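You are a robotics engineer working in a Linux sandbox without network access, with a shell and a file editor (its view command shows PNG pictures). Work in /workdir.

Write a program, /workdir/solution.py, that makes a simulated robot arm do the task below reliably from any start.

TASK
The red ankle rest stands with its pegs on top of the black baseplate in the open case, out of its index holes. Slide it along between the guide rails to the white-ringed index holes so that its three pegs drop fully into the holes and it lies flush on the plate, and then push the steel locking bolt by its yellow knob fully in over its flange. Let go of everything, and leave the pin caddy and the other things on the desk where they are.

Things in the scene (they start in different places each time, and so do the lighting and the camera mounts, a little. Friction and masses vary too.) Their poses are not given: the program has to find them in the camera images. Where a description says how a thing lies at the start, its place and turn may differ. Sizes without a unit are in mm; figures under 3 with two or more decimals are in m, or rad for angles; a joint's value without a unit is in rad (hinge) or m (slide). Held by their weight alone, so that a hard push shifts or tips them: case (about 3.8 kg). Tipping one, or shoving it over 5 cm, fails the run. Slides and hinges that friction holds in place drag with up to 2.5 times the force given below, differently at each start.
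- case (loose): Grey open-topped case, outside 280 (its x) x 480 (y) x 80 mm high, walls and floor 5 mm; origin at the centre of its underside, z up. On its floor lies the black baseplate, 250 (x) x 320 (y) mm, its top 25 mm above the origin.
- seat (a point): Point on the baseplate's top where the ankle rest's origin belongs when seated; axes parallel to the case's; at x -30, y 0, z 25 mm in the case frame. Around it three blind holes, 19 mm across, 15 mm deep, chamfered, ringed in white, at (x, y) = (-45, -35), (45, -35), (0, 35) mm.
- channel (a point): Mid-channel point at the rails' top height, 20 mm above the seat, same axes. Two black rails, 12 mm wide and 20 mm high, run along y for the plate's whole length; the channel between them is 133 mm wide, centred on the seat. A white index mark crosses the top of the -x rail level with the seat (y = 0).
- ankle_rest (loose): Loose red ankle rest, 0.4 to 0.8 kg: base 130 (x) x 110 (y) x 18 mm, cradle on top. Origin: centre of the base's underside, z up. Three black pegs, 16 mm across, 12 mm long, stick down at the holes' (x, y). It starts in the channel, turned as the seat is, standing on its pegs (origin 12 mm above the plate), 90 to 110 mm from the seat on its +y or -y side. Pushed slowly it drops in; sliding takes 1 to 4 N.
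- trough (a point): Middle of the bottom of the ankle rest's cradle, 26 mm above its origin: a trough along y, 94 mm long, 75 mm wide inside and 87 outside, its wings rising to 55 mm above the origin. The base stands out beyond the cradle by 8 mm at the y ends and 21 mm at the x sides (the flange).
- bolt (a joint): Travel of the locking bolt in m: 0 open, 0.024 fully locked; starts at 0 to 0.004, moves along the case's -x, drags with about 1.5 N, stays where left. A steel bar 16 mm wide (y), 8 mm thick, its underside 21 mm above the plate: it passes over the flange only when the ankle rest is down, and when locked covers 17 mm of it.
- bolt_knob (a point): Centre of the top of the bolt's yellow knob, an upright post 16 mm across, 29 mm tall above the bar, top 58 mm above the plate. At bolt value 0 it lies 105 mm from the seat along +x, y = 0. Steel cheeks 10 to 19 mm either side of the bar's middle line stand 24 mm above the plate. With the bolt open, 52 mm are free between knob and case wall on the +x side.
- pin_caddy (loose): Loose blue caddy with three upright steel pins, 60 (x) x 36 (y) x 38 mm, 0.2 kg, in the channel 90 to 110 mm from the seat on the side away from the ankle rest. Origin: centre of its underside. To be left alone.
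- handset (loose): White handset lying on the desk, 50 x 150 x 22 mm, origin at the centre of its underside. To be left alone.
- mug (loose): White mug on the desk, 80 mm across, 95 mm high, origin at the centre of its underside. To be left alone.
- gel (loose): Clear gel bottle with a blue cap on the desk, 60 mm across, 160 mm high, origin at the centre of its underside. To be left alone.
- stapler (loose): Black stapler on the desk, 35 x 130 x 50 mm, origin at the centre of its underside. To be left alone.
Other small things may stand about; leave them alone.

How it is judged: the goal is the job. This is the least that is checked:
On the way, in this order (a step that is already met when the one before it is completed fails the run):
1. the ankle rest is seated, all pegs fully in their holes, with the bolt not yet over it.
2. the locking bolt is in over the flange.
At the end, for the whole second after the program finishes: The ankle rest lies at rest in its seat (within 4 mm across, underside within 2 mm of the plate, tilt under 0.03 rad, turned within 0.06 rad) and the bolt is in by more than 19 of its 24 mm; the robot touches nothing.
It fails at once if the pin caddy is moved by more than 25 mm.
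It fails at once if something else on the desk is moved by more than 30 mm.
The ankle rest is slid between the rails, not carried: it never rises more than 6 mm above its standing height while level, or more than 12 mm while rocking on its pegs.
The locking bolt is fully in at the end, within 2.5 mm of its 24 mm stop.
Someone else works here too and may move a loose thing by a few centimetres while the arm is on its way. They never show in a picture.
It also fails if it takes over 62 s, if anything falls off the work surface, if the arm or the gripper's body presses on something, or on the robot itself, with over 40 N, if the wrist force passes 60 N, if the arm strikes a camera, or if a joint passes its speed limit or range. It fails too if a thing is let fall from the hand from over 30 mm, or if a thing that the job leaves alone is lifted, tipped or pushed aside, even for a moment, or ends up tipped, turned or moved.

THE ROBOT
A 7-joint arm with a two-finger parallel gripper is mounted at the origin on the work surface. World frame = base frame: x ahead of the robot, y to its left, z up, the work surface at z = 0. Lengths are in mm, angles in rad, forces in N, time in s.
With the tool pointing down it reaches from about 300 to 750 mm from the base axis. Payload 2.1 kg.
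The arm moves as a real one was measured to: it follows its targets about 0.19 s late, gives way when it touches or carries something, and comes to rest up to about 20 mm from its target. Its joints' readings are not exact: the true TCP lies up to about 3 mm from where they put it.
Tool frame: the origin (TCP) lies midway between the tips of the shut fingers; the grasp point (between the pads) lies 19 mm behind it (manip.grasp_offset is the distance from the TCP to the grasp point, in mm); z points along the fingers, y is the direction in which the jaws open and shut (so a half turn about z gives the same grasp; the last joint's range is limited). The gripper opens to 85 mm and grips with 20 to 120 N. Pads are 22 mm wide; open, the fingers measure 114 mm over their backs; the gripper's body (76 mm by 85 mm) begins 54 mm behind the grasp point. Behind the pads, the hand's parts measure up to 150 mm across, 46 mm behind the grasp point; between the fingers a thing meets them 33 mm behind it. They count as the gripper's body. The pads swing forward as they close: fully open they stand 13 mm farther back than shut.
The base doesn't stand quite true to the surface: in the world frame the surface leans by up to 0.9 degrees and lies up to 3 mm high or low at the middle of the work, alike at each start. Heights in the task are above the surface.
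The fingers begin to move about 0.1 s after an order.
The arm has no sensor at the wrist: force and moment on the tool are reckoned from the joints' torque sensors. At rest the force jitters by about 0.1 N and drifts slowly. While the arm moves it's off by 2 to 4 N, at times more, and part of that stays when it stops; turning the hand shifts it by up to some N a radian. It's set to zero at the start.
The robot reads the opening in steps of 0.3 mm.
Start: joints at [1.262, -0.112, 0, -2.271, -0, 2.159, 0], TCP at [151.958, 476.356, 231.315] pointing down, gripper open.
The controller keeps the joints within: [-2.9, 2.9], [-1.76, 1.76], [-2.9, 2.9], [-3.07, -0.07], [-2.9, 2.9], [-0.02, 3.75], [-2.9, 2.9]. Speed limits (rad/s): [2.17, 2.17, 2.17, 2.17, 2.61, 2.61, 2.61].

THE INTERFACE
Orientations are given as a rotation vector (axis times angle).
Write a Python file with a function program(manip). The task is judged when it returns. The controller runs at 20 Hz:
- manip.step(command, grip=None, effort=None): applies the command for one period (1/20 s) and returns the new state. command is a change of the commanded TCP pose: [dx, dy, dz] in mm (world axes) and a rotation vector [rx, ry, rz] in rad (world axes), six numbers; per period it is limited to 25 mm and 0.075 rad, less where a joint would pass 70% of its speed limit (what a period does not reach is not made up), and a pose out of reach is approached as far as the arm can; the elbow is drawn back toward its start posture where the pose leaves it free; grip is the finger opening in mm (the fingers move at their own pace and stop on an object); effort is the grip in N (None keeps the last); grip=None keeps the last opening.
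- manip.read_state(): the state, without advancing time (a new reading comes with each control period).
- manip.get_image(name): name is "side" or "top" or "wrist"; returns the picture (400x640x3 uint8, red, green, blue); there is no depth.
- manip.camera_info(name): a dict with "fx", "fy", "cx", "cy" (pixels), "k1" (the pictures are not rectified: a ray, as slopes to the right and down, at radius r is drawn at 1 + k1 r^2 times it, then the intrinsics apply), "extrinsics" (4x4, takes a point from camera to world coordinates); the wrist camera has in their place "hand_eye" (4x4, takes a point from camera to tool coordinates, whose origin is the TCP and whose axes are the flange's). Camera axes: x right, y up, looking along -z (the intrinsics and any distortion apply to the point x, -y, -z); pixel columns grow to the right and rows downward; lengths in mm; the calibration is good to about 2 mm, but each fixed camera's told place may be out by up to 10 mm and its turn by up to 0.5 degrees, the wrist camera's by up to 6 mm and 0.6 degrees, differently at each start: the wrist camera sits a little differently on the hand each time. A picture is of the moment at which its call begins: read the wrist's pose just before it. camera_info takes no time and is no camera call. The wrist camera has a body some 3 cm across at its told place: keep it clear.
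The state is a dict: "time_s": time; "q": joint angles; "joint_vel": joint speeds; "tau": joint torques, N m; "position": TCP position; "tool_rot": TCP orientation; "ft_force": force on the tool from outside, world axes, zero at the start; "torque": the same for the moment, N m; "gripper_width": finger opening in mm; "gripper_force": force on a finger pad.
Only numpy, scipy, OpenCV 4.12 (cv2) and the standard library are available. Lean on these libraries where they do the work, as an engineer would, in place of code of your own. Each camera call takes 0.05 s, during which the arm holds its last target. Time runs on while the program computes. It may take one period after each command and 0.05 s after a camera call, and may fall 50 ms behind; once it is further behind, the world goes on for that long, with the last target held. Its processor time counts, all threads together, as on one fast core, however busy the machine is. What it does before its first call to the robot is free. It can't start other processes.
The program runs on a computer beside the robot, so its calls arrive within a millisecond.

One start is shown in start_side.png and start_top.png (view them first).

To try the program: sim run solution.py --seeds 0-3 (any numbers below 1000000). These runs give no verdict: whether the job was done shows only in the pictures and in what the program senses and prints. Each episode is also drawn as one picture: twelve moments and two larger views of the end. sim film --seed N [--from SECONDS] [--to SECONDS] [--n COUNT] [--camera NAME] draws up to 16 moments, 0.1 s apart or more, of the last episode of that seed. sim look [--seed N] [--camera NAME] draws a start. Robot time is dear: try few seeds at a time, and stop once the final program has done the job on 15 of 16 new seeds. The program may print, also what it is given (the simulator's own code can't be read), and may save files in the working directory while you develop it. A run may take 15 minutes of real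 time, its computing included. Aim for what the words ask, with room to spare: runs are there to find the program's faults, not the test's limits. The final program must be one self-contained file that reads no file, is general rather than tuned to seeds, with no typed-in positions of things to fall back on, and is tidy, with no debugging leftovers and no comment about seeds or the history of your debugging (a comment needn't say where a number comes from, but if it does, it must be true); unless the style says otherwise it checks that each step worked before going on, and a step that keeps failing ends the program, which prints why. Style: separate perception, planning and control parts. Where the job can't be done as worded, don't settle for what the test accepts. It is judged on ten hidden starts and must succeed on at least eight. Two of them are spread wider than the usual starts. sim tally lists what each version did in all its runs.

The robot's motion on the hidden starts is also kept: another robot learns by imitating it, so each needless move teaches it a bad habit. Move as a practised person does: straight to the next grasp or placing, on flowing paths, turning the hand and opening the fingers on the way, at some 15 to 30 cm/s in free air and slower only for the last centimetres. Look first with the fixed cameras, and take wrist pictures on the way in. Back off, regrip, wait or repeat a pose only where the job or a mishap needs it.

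View /workdir/start_side.png

View /workdir/start_top.png

```bash
cd /workdir; ls -la; sim --help; sim run --help; sim look --help; sim film --help; nproc; python3 -V
```

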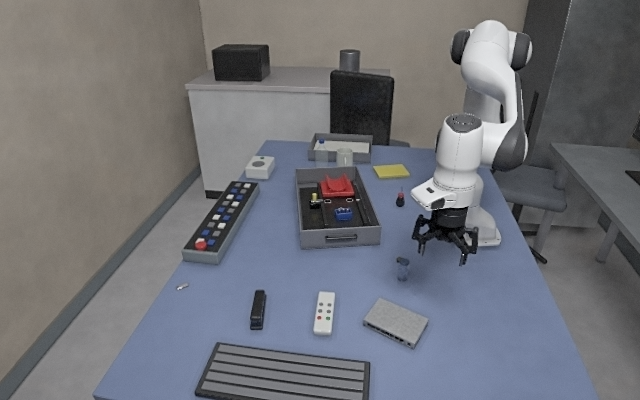

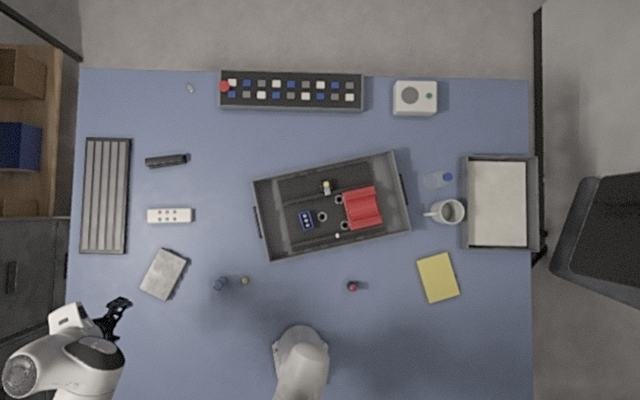

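```text
total 664
drwxr-xr-x  3 agent agent   4096 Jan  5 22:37 .
drwxr-xr-x 23 root  root    4096 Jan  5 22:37 ..
drwxr-xr-x  2 agent agent   4096 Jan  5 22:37 pics
-rw-r--r--  1 agent agent 319338 Jan  1  1970 start_side.png
-rw-r--r--  1 agent agent 344609 Jan  1  1970 start_top.png
usage: sim [-h] {run,look,film,tally} ...

positional arguments:
  {run,look,film,tally}

options:
  -h, --help            show this help message and exit
usage: sim run [-h] [--seeds SEEDS] [--film] program

positional arguments:
  program

options:
  -h, --help     show this help message and exit
  --seeds SEEDS
  --film
usage: sim look [-h] [--seed SEED] [--camera CAMERA]

options:
  -h, --help       show this help message and exit
  --seed SEED
  --camera CAMERA
usage: sim film [-h] [--seed SEED] [--from START] [--to STOP] [--n N]
                [--camera CAMERA]

options:
  -h, --help       show this help message and exit
  --seed SEED
  --from START
  --to STOP
  --n N
  --camera CAMERA
4
Python 3.13.15
```

```bash
cd /workdir; mkdir -p d; cat > cap.py <<'E'
import numpy as np, cv2, pickle, time
def program(manip):
    o={}
    for n in ("top","side","wrist"):
        o[n]=(manip.read_state(),manip.camera_info(n),manip.get_image(n))
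        print(n,o[n][1])
    print(manip.read_state(), manip.grasp_offset, [a for a in dir(manip) if a[0]!='_'])
    k=int(abs(np.array(o['top'][1]['extrinsics'])[0,3])*1000)
    print(k)
    pickle.dump(o,open(f"d/cap_{k}.pkl","wb"))
E
sim run cap.py --seeds 0-3; ls d pics; for s in 4 5 6 7 8 9; do sim look --seed $s --camera top; done
```

```text
seed 0: ran (1.45 s)
  peaks (forces smoothed over 0.04 s; joint_speed as a share of its limit): {'wrist_N': 0.05, 'joint_speed': 0.0}
  printed:
    top {'fx': 350.0541974101733, 'fy': 350.0541974101733, 'cx': 316.87991846665125, 'cy': 193.9403131638289, 'k1': 0.013035377066042214, 'extrinsics': array([[-1.01641002e-02,  9.94803390e-01, -1.01306007e-01,
             4.23068256e+02],
           [-9.99913105e-01, -1.09619898e-02, -7.32244477e-03,
            -5.40607575e+01],
           [-8.39490829e-03,  1.01222778e-01,  9.94828364e-01,
             1.21248155e+03],
           [ 0.00000000e+00,  0.00000000e+00,  0.00000000e+00,
             1.00000000e+00]])}
    side {'fx': 385.3809563299935, 'fy': 385.3809563299935, 'cx': 316.6694036130056, 'cy': 194.61047183795898, 'k1': -0.09138232084384254, 'extrinsics': array([[-9.82969205e-01,  1.03565702e-01, -1.51808061e-01,
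             3.13362400e+02],
           [-1.83468294e-01, -5.05708291e-01,  8.42970052e-01,
             1.19920507e+03],
           [ 1.05321904e-02,  8.56465568e-01,  5.16096700e-01,
             8.27700628e+02],
           [ 0.00000000e+00,  0.00000000e+00,  0.00000000e+00,
             1.00000000e+00]])}
    wrist {'fx': 374.64316553419656, 'fy': 374.64316553419656, 'cx': 325.48095227188526, 'cy': 196.71877563084539, 'k1': -0.06427505861946119, 'hand_eye': array([[ 4.41600245e-04, -9.62261642e-01, -2.72125592e-01,
            -6.82188239e+01],
           [-9.99999901e-01, -4.40023392e-04, -6.68168305e-05,
             2.16833828e+01],
           [-5.54463533e-05,  2.72125595e-01, -9.62261741e-01,
            -1.42401064e+02],
           [ 0.00000000e+00,  0.00000000e+00,  0.00000000e+00,
             1.00000000e+00]])}
    {'time_s': 0.15, 'q': array([ 1.26200092e+00, -1.07373021e-01, -4.69846056e-07, -2.27106126e+00,
            1.83840892e-06,  2.15912018e+00, -4.11728214e-06]), 'joint_vel': array([-1.16047589e-05,  1.83496709e-04, -2.54261768e-04, -7.73302435e-04,
           -1.69175632e-05,  6.69942253e-04,  4.39489835e-05]), 'tau': array([ 1.58654698e-01, -2.71783555e+01,  6.20742519e-02,  2.27792704e+01,
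            5.76594270e-01,  2.54095158e+00,  1.81223588e-02]), 'position': array([151.78479554, 475.81504662, 229.07746375]), 'tool_rot': array([ 2.5344586 ,  1.85180263, -0.00579026]), 'ft_force': array([ 0.06016067, -0.04459082, -0.04505596]), 'torque': array([-0.01406308, -0.00771854,  0.00239858]), 'gripper_force': 0.0, 'gripper_width': 85.462} 18.700000000000003 ['Unreachable', 'camera_info', 'get_image', 'grasp_offset', 'read_state', 'step']
    423068
seed 1: ran (1.45 s)
  peaks (forces smoothed over 0.04 s; joint_speed as a share of its limit): {'wrist_N': 0.05, 'joint_speed': 0.0}
  printed:
    top {'fx': 350.0541974101733, 'fy': 350.0541974101733, 'cx': 316.87991846665125, 'cy': 193.9403131638289, 'k1': 0.013035377066042214, 'extrinsics': array([[-1.98770900e-02,  9.93601394e-01, -1.11180806e-01,
             4.00484220e+02],
           [-9.99679955e-01, -2.14919352e-02, -1.33448243e-02,
            -4.21575627e+01],
           [-1.56489268e-02,  1.10879967e-01,  9.93710594e-01,
             1.23032031e+03],
           [ 0.00000000e+00,  0.00000000e+00,  0.00000000e+00,
             1.00000000e+00]])}
    side {'fx': 385.3809563299935, 'fy': 385.3809563299935, 'cx': 316.6694036130056, 'cy': 194.61047183795898, 'k1': -0.09138232084384254, 'extrinsics': array([[-9.87225532e-01,  5.93246598e-02, -1.47872697e-01,
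             3.12930992e+02],
           [-1.57124127e-01, -5.16365890e-01,  8.41830313e-01,
             1.21296794e+03],
           [-2.64151198e-02,  8.54310747e-01,  5.19090926e-01,
             8.42735823e+02],
           [ 0.00000000e+00,  0.00000000e+00,  0.00000000e+00,
             1.00000000e+00]])}
    wrist {'fx': 374.64316553419656, 'fy': 374.64316553419656, 'cx': 325.48095227188526, 'cy': 196.71877563084539, 'k1': -0.06427505861946119, 'hand_eye': array([[ 4.41600245e-04, -9.62261642e-01, -2.72125592e-01,
            -6.82189708e+01],
           [-9.99999901e-01, -4.40023392e-04, -6.68168305e-05,
             2.16846682e+01],
           [-5.54463533e-05,  2.72125595e-01, -9.62261741e-01,
            -1.42401659e+02],
           [ 0.00000000e+00,  0.00000000e+00,  0.00000000e+00,
             1.00000000e+00]])}
    {'time_s': 0.15, 'q': array([ 1.26199637e+00, -1.07372742e-01,  5.25731729e-06, -2.27106196e+00,
           -3.62685325e-06,  2.15912384e+00,  2.30847162e-06]), 'joint_vel': array([ 4.44320706e-05,  2.40033807e-04, -5.31717389e-04, -4.80255748e-04,
            9.20917163e-05,  6.78316528e-04, -1.78862352e-04]), 'tau': array([ 6.41921027e-02, -2.71903617e+01, -1.79789024e-02,  2.27983997e+01,
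            5.81145561e-01,  2.55550029e+00,  2.35313171e-02]), 'position': array([151.78548871, 475.81555828, 229.07732504]), 'tool_rot': array([ 2.5344586 ,  1.85179826, -0.00578208]), 'ft_force': array([-0.0901827 , -0.03988724, -0.01326686]), 'torque': array([-0.00143497,  0.00715445,  0.00374222]), 'gripper_force': 0.0, 'gripper_width': 85.462} 18.700000000000003 ['Unreachable', 'camera_info', 'get_image', 'grasp_offset', 'read_state', 'step']
    400484
seed 2: ran (1.45 s)
  peaks (forces smoothed over 0.04 s; joint_speed as a share of its limit): {'wrist_N': 0.05, 'joint_speed': 0.0}
  printed:
    top {'fx': 350.0541974101733, 'fy': 350.0541974101733, 'cx': 316.87991846665125, 'cy': 193.9403131638289, 'k1': 0.013035377066042214, 'extrinsics': array([[ 1.37619336e-02,  9.94022584e-01, -1.08303789e-01,
             4.15347564e+02],
           [-9.99789627e-01,  1.53268789e-02,  1.36304126e-02,
            -2.72146384e+01],
           [ 1.52088970e-02,  1.08093424e-01,  9.94024397e-01,
             1.24035841e+03],
           [ 0.00000000e+00,  0.00000000e+00,  0.00000000e+00,
             1.00000000e+00]])}
    side {'fx': 385.3809563299935, 'fy': 385.3809563299935, 'cx': 316.6694036130056, 'cy': 194.61047183795898, 'k1': -0.09138232084384254, 'extrinsics': array([[-9.82251005e-01,  9.12865821e-02, -1.63858852e-01,
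             3.10146237e+02],
           [-1.87376986e-01, -5.17289383e-01,  8.35045842e-01,
             1.21913766e+03],
           [-8.53396383e-03,  8.50927996e-01,  5.25213021e-01,
             8.65243204e+02],
           [ 0.00000000e+00,  0.00000000e+00,  0.00000000e+00,
             1.00000000e+00]])}
    wrist {'fx': 374.64316553419656, 'fy': 374.64316553419656, 'cx': 325.48095227188526, 'cy': 196.71877563084539, 'k1': -0.06427505861946119, 'hand_eye': array([[ 4.41600245e-04, -9.62261642e-01, -2.72125592e-01,
            -6.82172606e+01],
           [-9.99999901e-01, -4.40023392e-04, -6.68168305e-05,
             2.16816084e+01],
           [-5.54463533e-05,  2.72125595e-01, -9.62261741e-01,
            -1.42404551e+02],
           [ 0.00000000e+00,  0.00000000e+00,  0.00000000e+00,
             1.00000000e+00]])}
    {'time_s': 0.15, 'q': array([ 1.26199739e+00, -1.07372624e-01,  1.97393109e-07, -2.27105952e+00,
            1.79475489e-06,  2.15911433e+00, -6.05109241e-08]), 'joint_vel': array([-3.67767326e-04,  9.06261957e-05, -6.77881491e-04, -3.56797940e-04,
           -5.57517888e-04,  4.76765074e-04, -4.56425640e-04]), 'tau': array([ 1.30903856e-01, -2.72749391e+01,  3.61554920e-02,  2.28830083e+01,
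            5.55804247e-01,  2.60005097e+00, -2.01261151e-02]), 'position': array([151.78589128, 475.81370631, 229.07754166]), 'tool_rot': array([ 2.53446277,  1.85179225, -0.00579587]), 'ft_force': array([-0.0928202 , -0.17417292, -0.21158395]), 'torque': array([ 0.01541033,  0.01130884, -0.0184377 ]), 'gripper_force': 0.0, 'gripper_width': 85.462} 18.700000000000003 ['Unreachable', 'camera_info', 'get_image', 'grasp_offset', 'read_state', 'step']
    415347
seed 3: ran (1.45 s)
  peaks (forces smoothed over 0.04 s; joint_speed as a share of its limit): {'wrist_N': 0.05, 'joint_speed': 0.0}
  printed:
    top {'fx': 350.0541974101733, 'fy': 350.0541974101733, 'cx': 316.87991846665125, 'cy': 193.9403131638289, 'k1': 0.013035377066042214, 'extrinsics': array([[ 2.36129772e-02,  9.96804789e-01, -7.63062239e-02,
             4.27911628e+02],
           [-9.99590890e-01,  2.23088004e-02, -1.78989048e-02,
            -4.37641685e+01],
           [-1.61394137e-02,  7.66976526e-02,  9.96923763e-01,
             1.24035087e+03],
           [ 0.00000000e+00,  0.00000000e+00,  0.00000000e+00,
             1.00000000e+00]])}
    side {'fx': 385.3809563299935, 'fy': 385.3809563299935, 'cx': 316.6694036130056, 'cy': 194.61047183795898, 'k1': -0.09138232084384254, 'extrinsics': array([[-9.84350468e-01,  8.58251685e-02, -1.53909700e-01,
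             2.92800134e+02],
           [-1.76219673e-01, -4.83784829e-01,  8.57262426e-01,
             1.22686734e+03],
           [-8.84485849e-04,  8.70968587e-01,  4.91337906e-01,
             8.30410102e+02],
           [ 0.00000000e+00,  0.00000000e+00,  0.00000000e+00,
             1.00000000e+00]])}
    wrist {'fx': 374.64316553419656, 'fy': 374.64316553419656, 'cx': 325.48095227188526, 'cy': 196.71877563084539, 'k1': -0.06427505861946119, 'hand_eye': array([[ 4.41600245e-04, -9.62261642e-01, -2.72125592e-01,
            -6.82185861e+01],
           [-9.99999901e-01, -4.40023392e-04, -6.68168305e-05,
             2.16825752e+01],
           [-5.54463533e-05,  2.72125595e-01, -9.62261741e-01,
            -1.42401151e+02],
           [ 0.00000000e+00,  0.00000000e+00,  0.00000000e+00,
             1.00000000e+00]])}
    {'time_s': 0.15, 'q': array([ 1.26200095e+00, -1.07374706e-01, -1.87832156e-06, -2.27106212e+00,
            9.71231230e-07,  2.15912203e+00,  3.09035072e-06]), 'joint_vel': array([ 0.0004451 , -0.00023085,  0.00074133,  0.00029016, -0.00024233,
            0.00016281, -0.00019064]), 'tau': array([ -0.0401342 , -27.20698139,  -0.15935585,  22.79586855,
             0.57141893,   2.60529341,   0.05699449]), 'position': array([151.78568647, 475.8151039 , 229.07807662]), 'tool_rot': array([ 2.534467  ,  1.85179302, -0.00578634]), 'ft_force': array([-0.29299267, -0.02599158, -0.10125567]), 'torque': array([-0.00482339,  0.03107615,  0.01629368]), 'gripper_force': 0.0, 'gripper_width': 85.462} 18.700000000000003 ['Unreachable', 'camera_info', 'get_image', 'grasp_offset', 'read_state', 'step']
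    427911
4 run
d:
cap_400484.pkl
cap_415347.pkl
cap_423068.pkl
cap_427911.pkl

pics:
picture: /workdir/pics/look_1.png
picture: /workdir/pics/look_2.png
picture: /workdir/pics/look_3.png
picture: /workdir/pics/look_4.png
picture: /workdir/pics/look_5.png
picture: /workdir/pics/look_6.png
```

```bash
cd /workdir; python3 -c "
import cv2,pickle,glob,numpy as np
ims=[cv2.imread(f'pics/look_{i}.png') for i in range(1,7)]
print(ims[0].shape)
cv2.imwrite('d/m.png',np.vstack([np.hstack(ims[i:i+2]) for i in (0,2,4)]))
o=[pickle.load(open(f,'rb')) for f in sorted(glob.glob('d/cap*'))]
t=[cv2.resize(x['top'][2][110:290,210:450,::-1],None,fx=3.5,fy=3.5,interpolation=cv2.INTER_CUBIC) for x in o]
cv2.imwrite('d/m2.png',np.vstack([np.hstack(t[:2]),np.hstack(t[2:])]))
cv2.imwrite('d/w.png',o[0]['wrist'][2][:,:,::-1])
"
```

View /workdir/d/m.png

View /workdir/d/m2.png

View /workdir/d/w.png

```text
(400, 640, 3)
```

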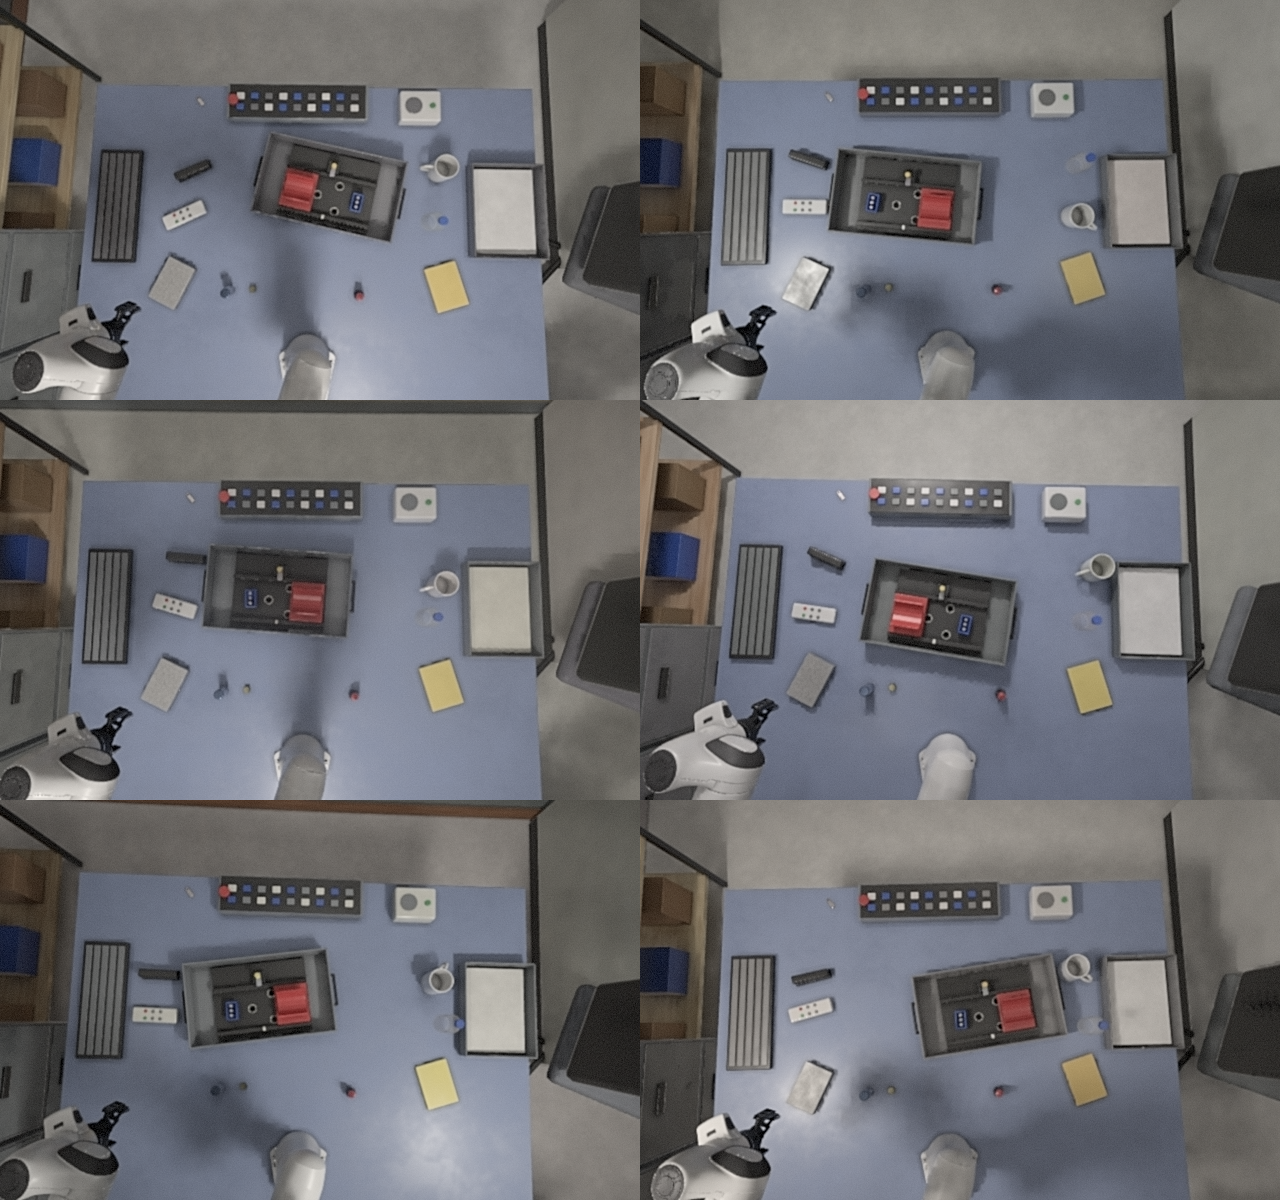

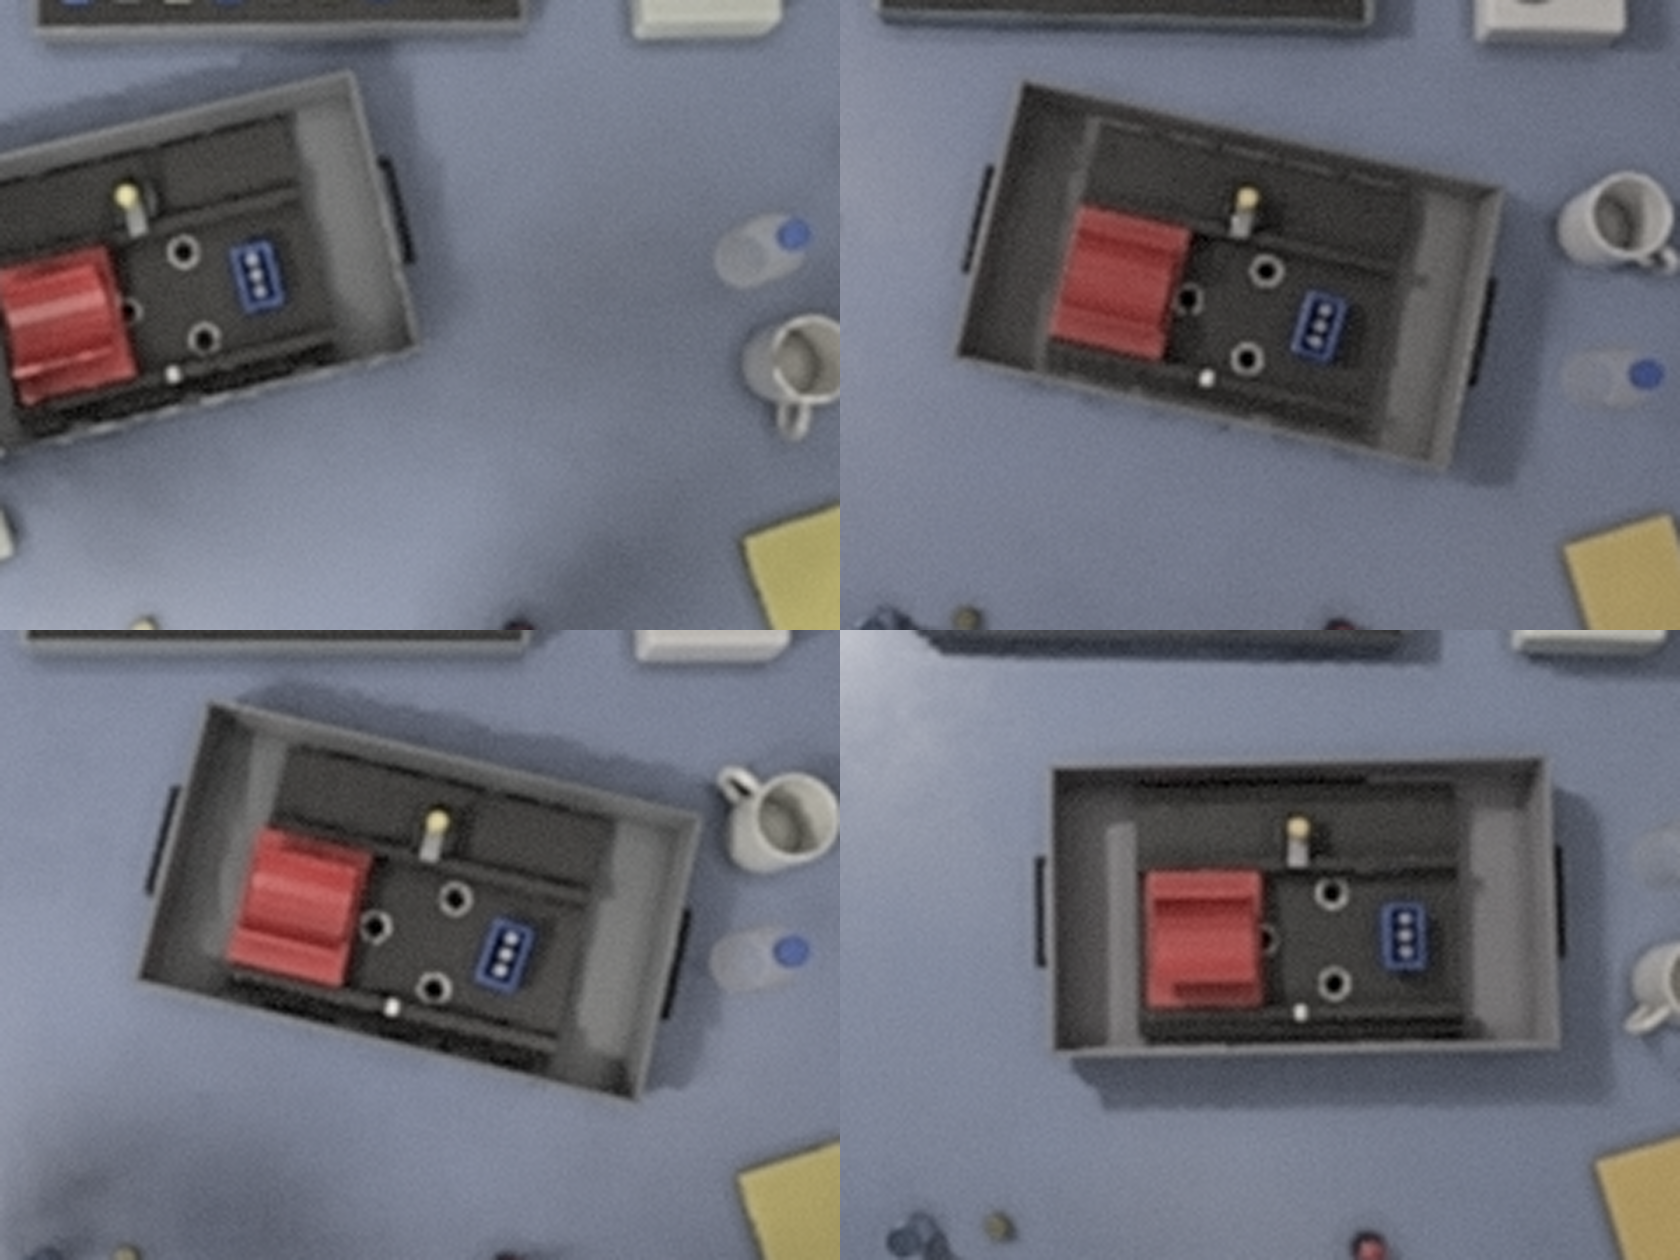

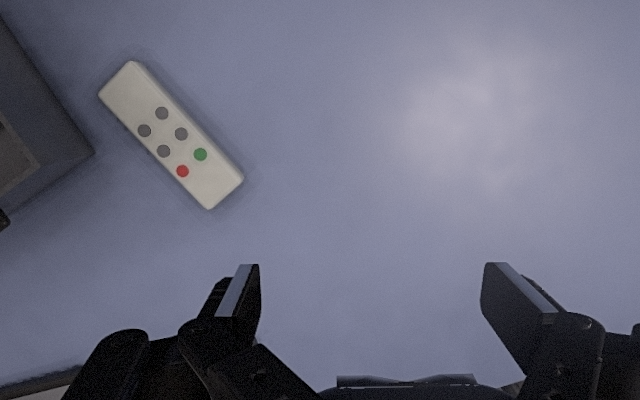

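```bash
cd /workdir; cat > geo.py <<'E'
import numpy as np, cv2
from scipy.spatial.transform import Rotation as Rot
class View:
    def __init__(s,state,info,img):
        s.img=img
        s.K=np.array([[info['fx'],0,info['cx']],[0,info['fy'],info['cy']],[0,0,1.]]); s.d=np.array([info['k1'],0,0,0.])
        if 'hand_eye' in info:
            T=np.eye(4);T[:3,:3]=Rot.from_rotvec(state['tool_rot']).as_matrix();T[:3,3]=state['position'];s.T=T;T=T@info['hand_eye']
        else: T=np.array(info['extrinsics'])
        s.R=T[:3,:3]@np.diag([1,-1,-1.]);s.o=T[:3,3]
    def project(s,P):
        c=(np.asarray(P,float)-s.o)@s.R; xy=c[...,:2]/c[...,2:]; xy=xy*(1+s.d[0]*(xy**2).sum(-1,keepdims=True))
        return xy*s.K[[0,1],[0,1]]+s.K[:2,2]
    def back(s,uv,z):
        xy=cv2.undistortPoints(np.asarray(uv,float).reshape(-1,1,2),s.K,s.d).reshape(-1,2)
        r=np.c_[xy,np.ones(len(xy))]@s.R.T
        return s.o+r*((z-s.o[2])/r[:,2:])
def blobs(m):
    n,l,st,c=cv2.connectedComponentsWithStats(m.astype(np.uint8)); return st[1:,4],c[1:]
def top(v):
    f=v.img.astype(np.float32);r,g,b=f[...,0],f[...,1],f[...,2]
    a,c=blobs((r>1.6*g)&(r>1.6*b)&(r>70)&(g<1.2*b)); rest=v.back(c[a.argmax()],65)[0]
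    a,c=blobs((np.minimum(r,g)-b>40)); k=v.back(c[(a>4)&(a<80)],83); k=k[np.abs(np.linalg.norm((k-rest)[:,:2],axis=1)-145).argmin()]
    a,c=blobs(f.min(2)>150); m=v.back(c[a<40],45); m=m[(np.abs(np.linalg.norm((m-k)[:,:2],axis=1)-176)+.5*np.abs(np.linalg.norm((m-rest)[:,:2],axis=1)-123)).argmin()]
    d=(k-m)[:2];L=np.linalg.norm(d);d/=L; seat=m[:2]+72.5*d; n=np.array([-d[1],d[0]])
    return seat,np.arctan2(d[1],d[0]),(rest[:2]-seat)@n,(rest[:2]-seat)@d,L
E
python3 -c "
import cv2,pickle,glob,numpy as np
from geo import *
o=[pickle.load(open(f,'rb')) for f in sorted(glob.glob('d/cap*'))]
t=[]
for x in o:
    print(top(View(*x['top'])))
    v=View(*x['wrist']); im=cv2.resize((255*(v.img[230:400,150:640,::-1]/255)**.6).astype(np.uint8),None,fx=3,fy=3,interpolation=cv2.INTER_CUBIC)
    P=np.array([[sx*11,sy*42.7,-13,1] for sx in(-1,1) for sy in (-1,1)])@v.T.T
    for p in v.project(P[:,:3]): cv2.circle(im,tuple(((p+.5-[150,230])*3).astype(int).tolist()),3,(0,0,255),-1)
    t.append(im[:380])
cv2.imwrite('d/m2.png',np.vstack(t))
"
```

View /workdir/d/m2.png

```text
(array([531.23204954, 186.96619044]), np.float64(0.21475110411936366), np.float64(85.77213728116354), np.float64(-2.7682871250859287), np.float64(172.78648337577658))
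Traceback (most recent call last):
  File "<string>", line 7, in <module>
    print(top(View(*x['top'])))
          ~~~^^^^^^^^^^^^^^^^^
  File "/workdir/geo.py", line 23, in top
    a,c=blobs((np.minimum(r,g)-b>40)); k=v.back(c[(a>4)&(a<80)],83); k=k[np.abs(np.linalg.norm((k-rest)[:,:2],axis=1)-145).argmin()]
                                         ~~~~~~^^^^^^^^^^^^^^^^^^^^
  File "/workdir/geo.py", line 15, in back
    xy=cv2.undistortPoints(np.asarray(uv,float).reshape(-1,1,2),s.K,s.d).reshape(-1,2)
       ~~~~~~~~~~~~~~~~~~~^^^^^^^^^^^^^^^^^^^^^^^^^^^^^^^^^^^^^^^^^^^^^^
cv2.error: OpenCV(4.12.0) /io/opencv/modules/calib3d/src/undistort.dispatch.cpp:347: error: (-215:Assertion failed) CV_IS_MAT(_src) && CV_IS_MAT(_dst) && (_src->rows == 1 || _src->cols == 1) && (_dst->rows == 1 || _dst->cols == 1) && _src->cols + _src->rows - 1 == _dst->rows + _dst->cols - 1 && (CV_MAT_TYPE(_src->type) == CV_32FC2 || CV_MAT_TYPE(_src->type) == CV_64FC2) && (CV_MAT_TYPE(_dst->type) == CV_32FC2 || CV_MAT_TYPE(_dst->type) == CV_64FC2) in function 'cvUndistortPointsInternal'
```

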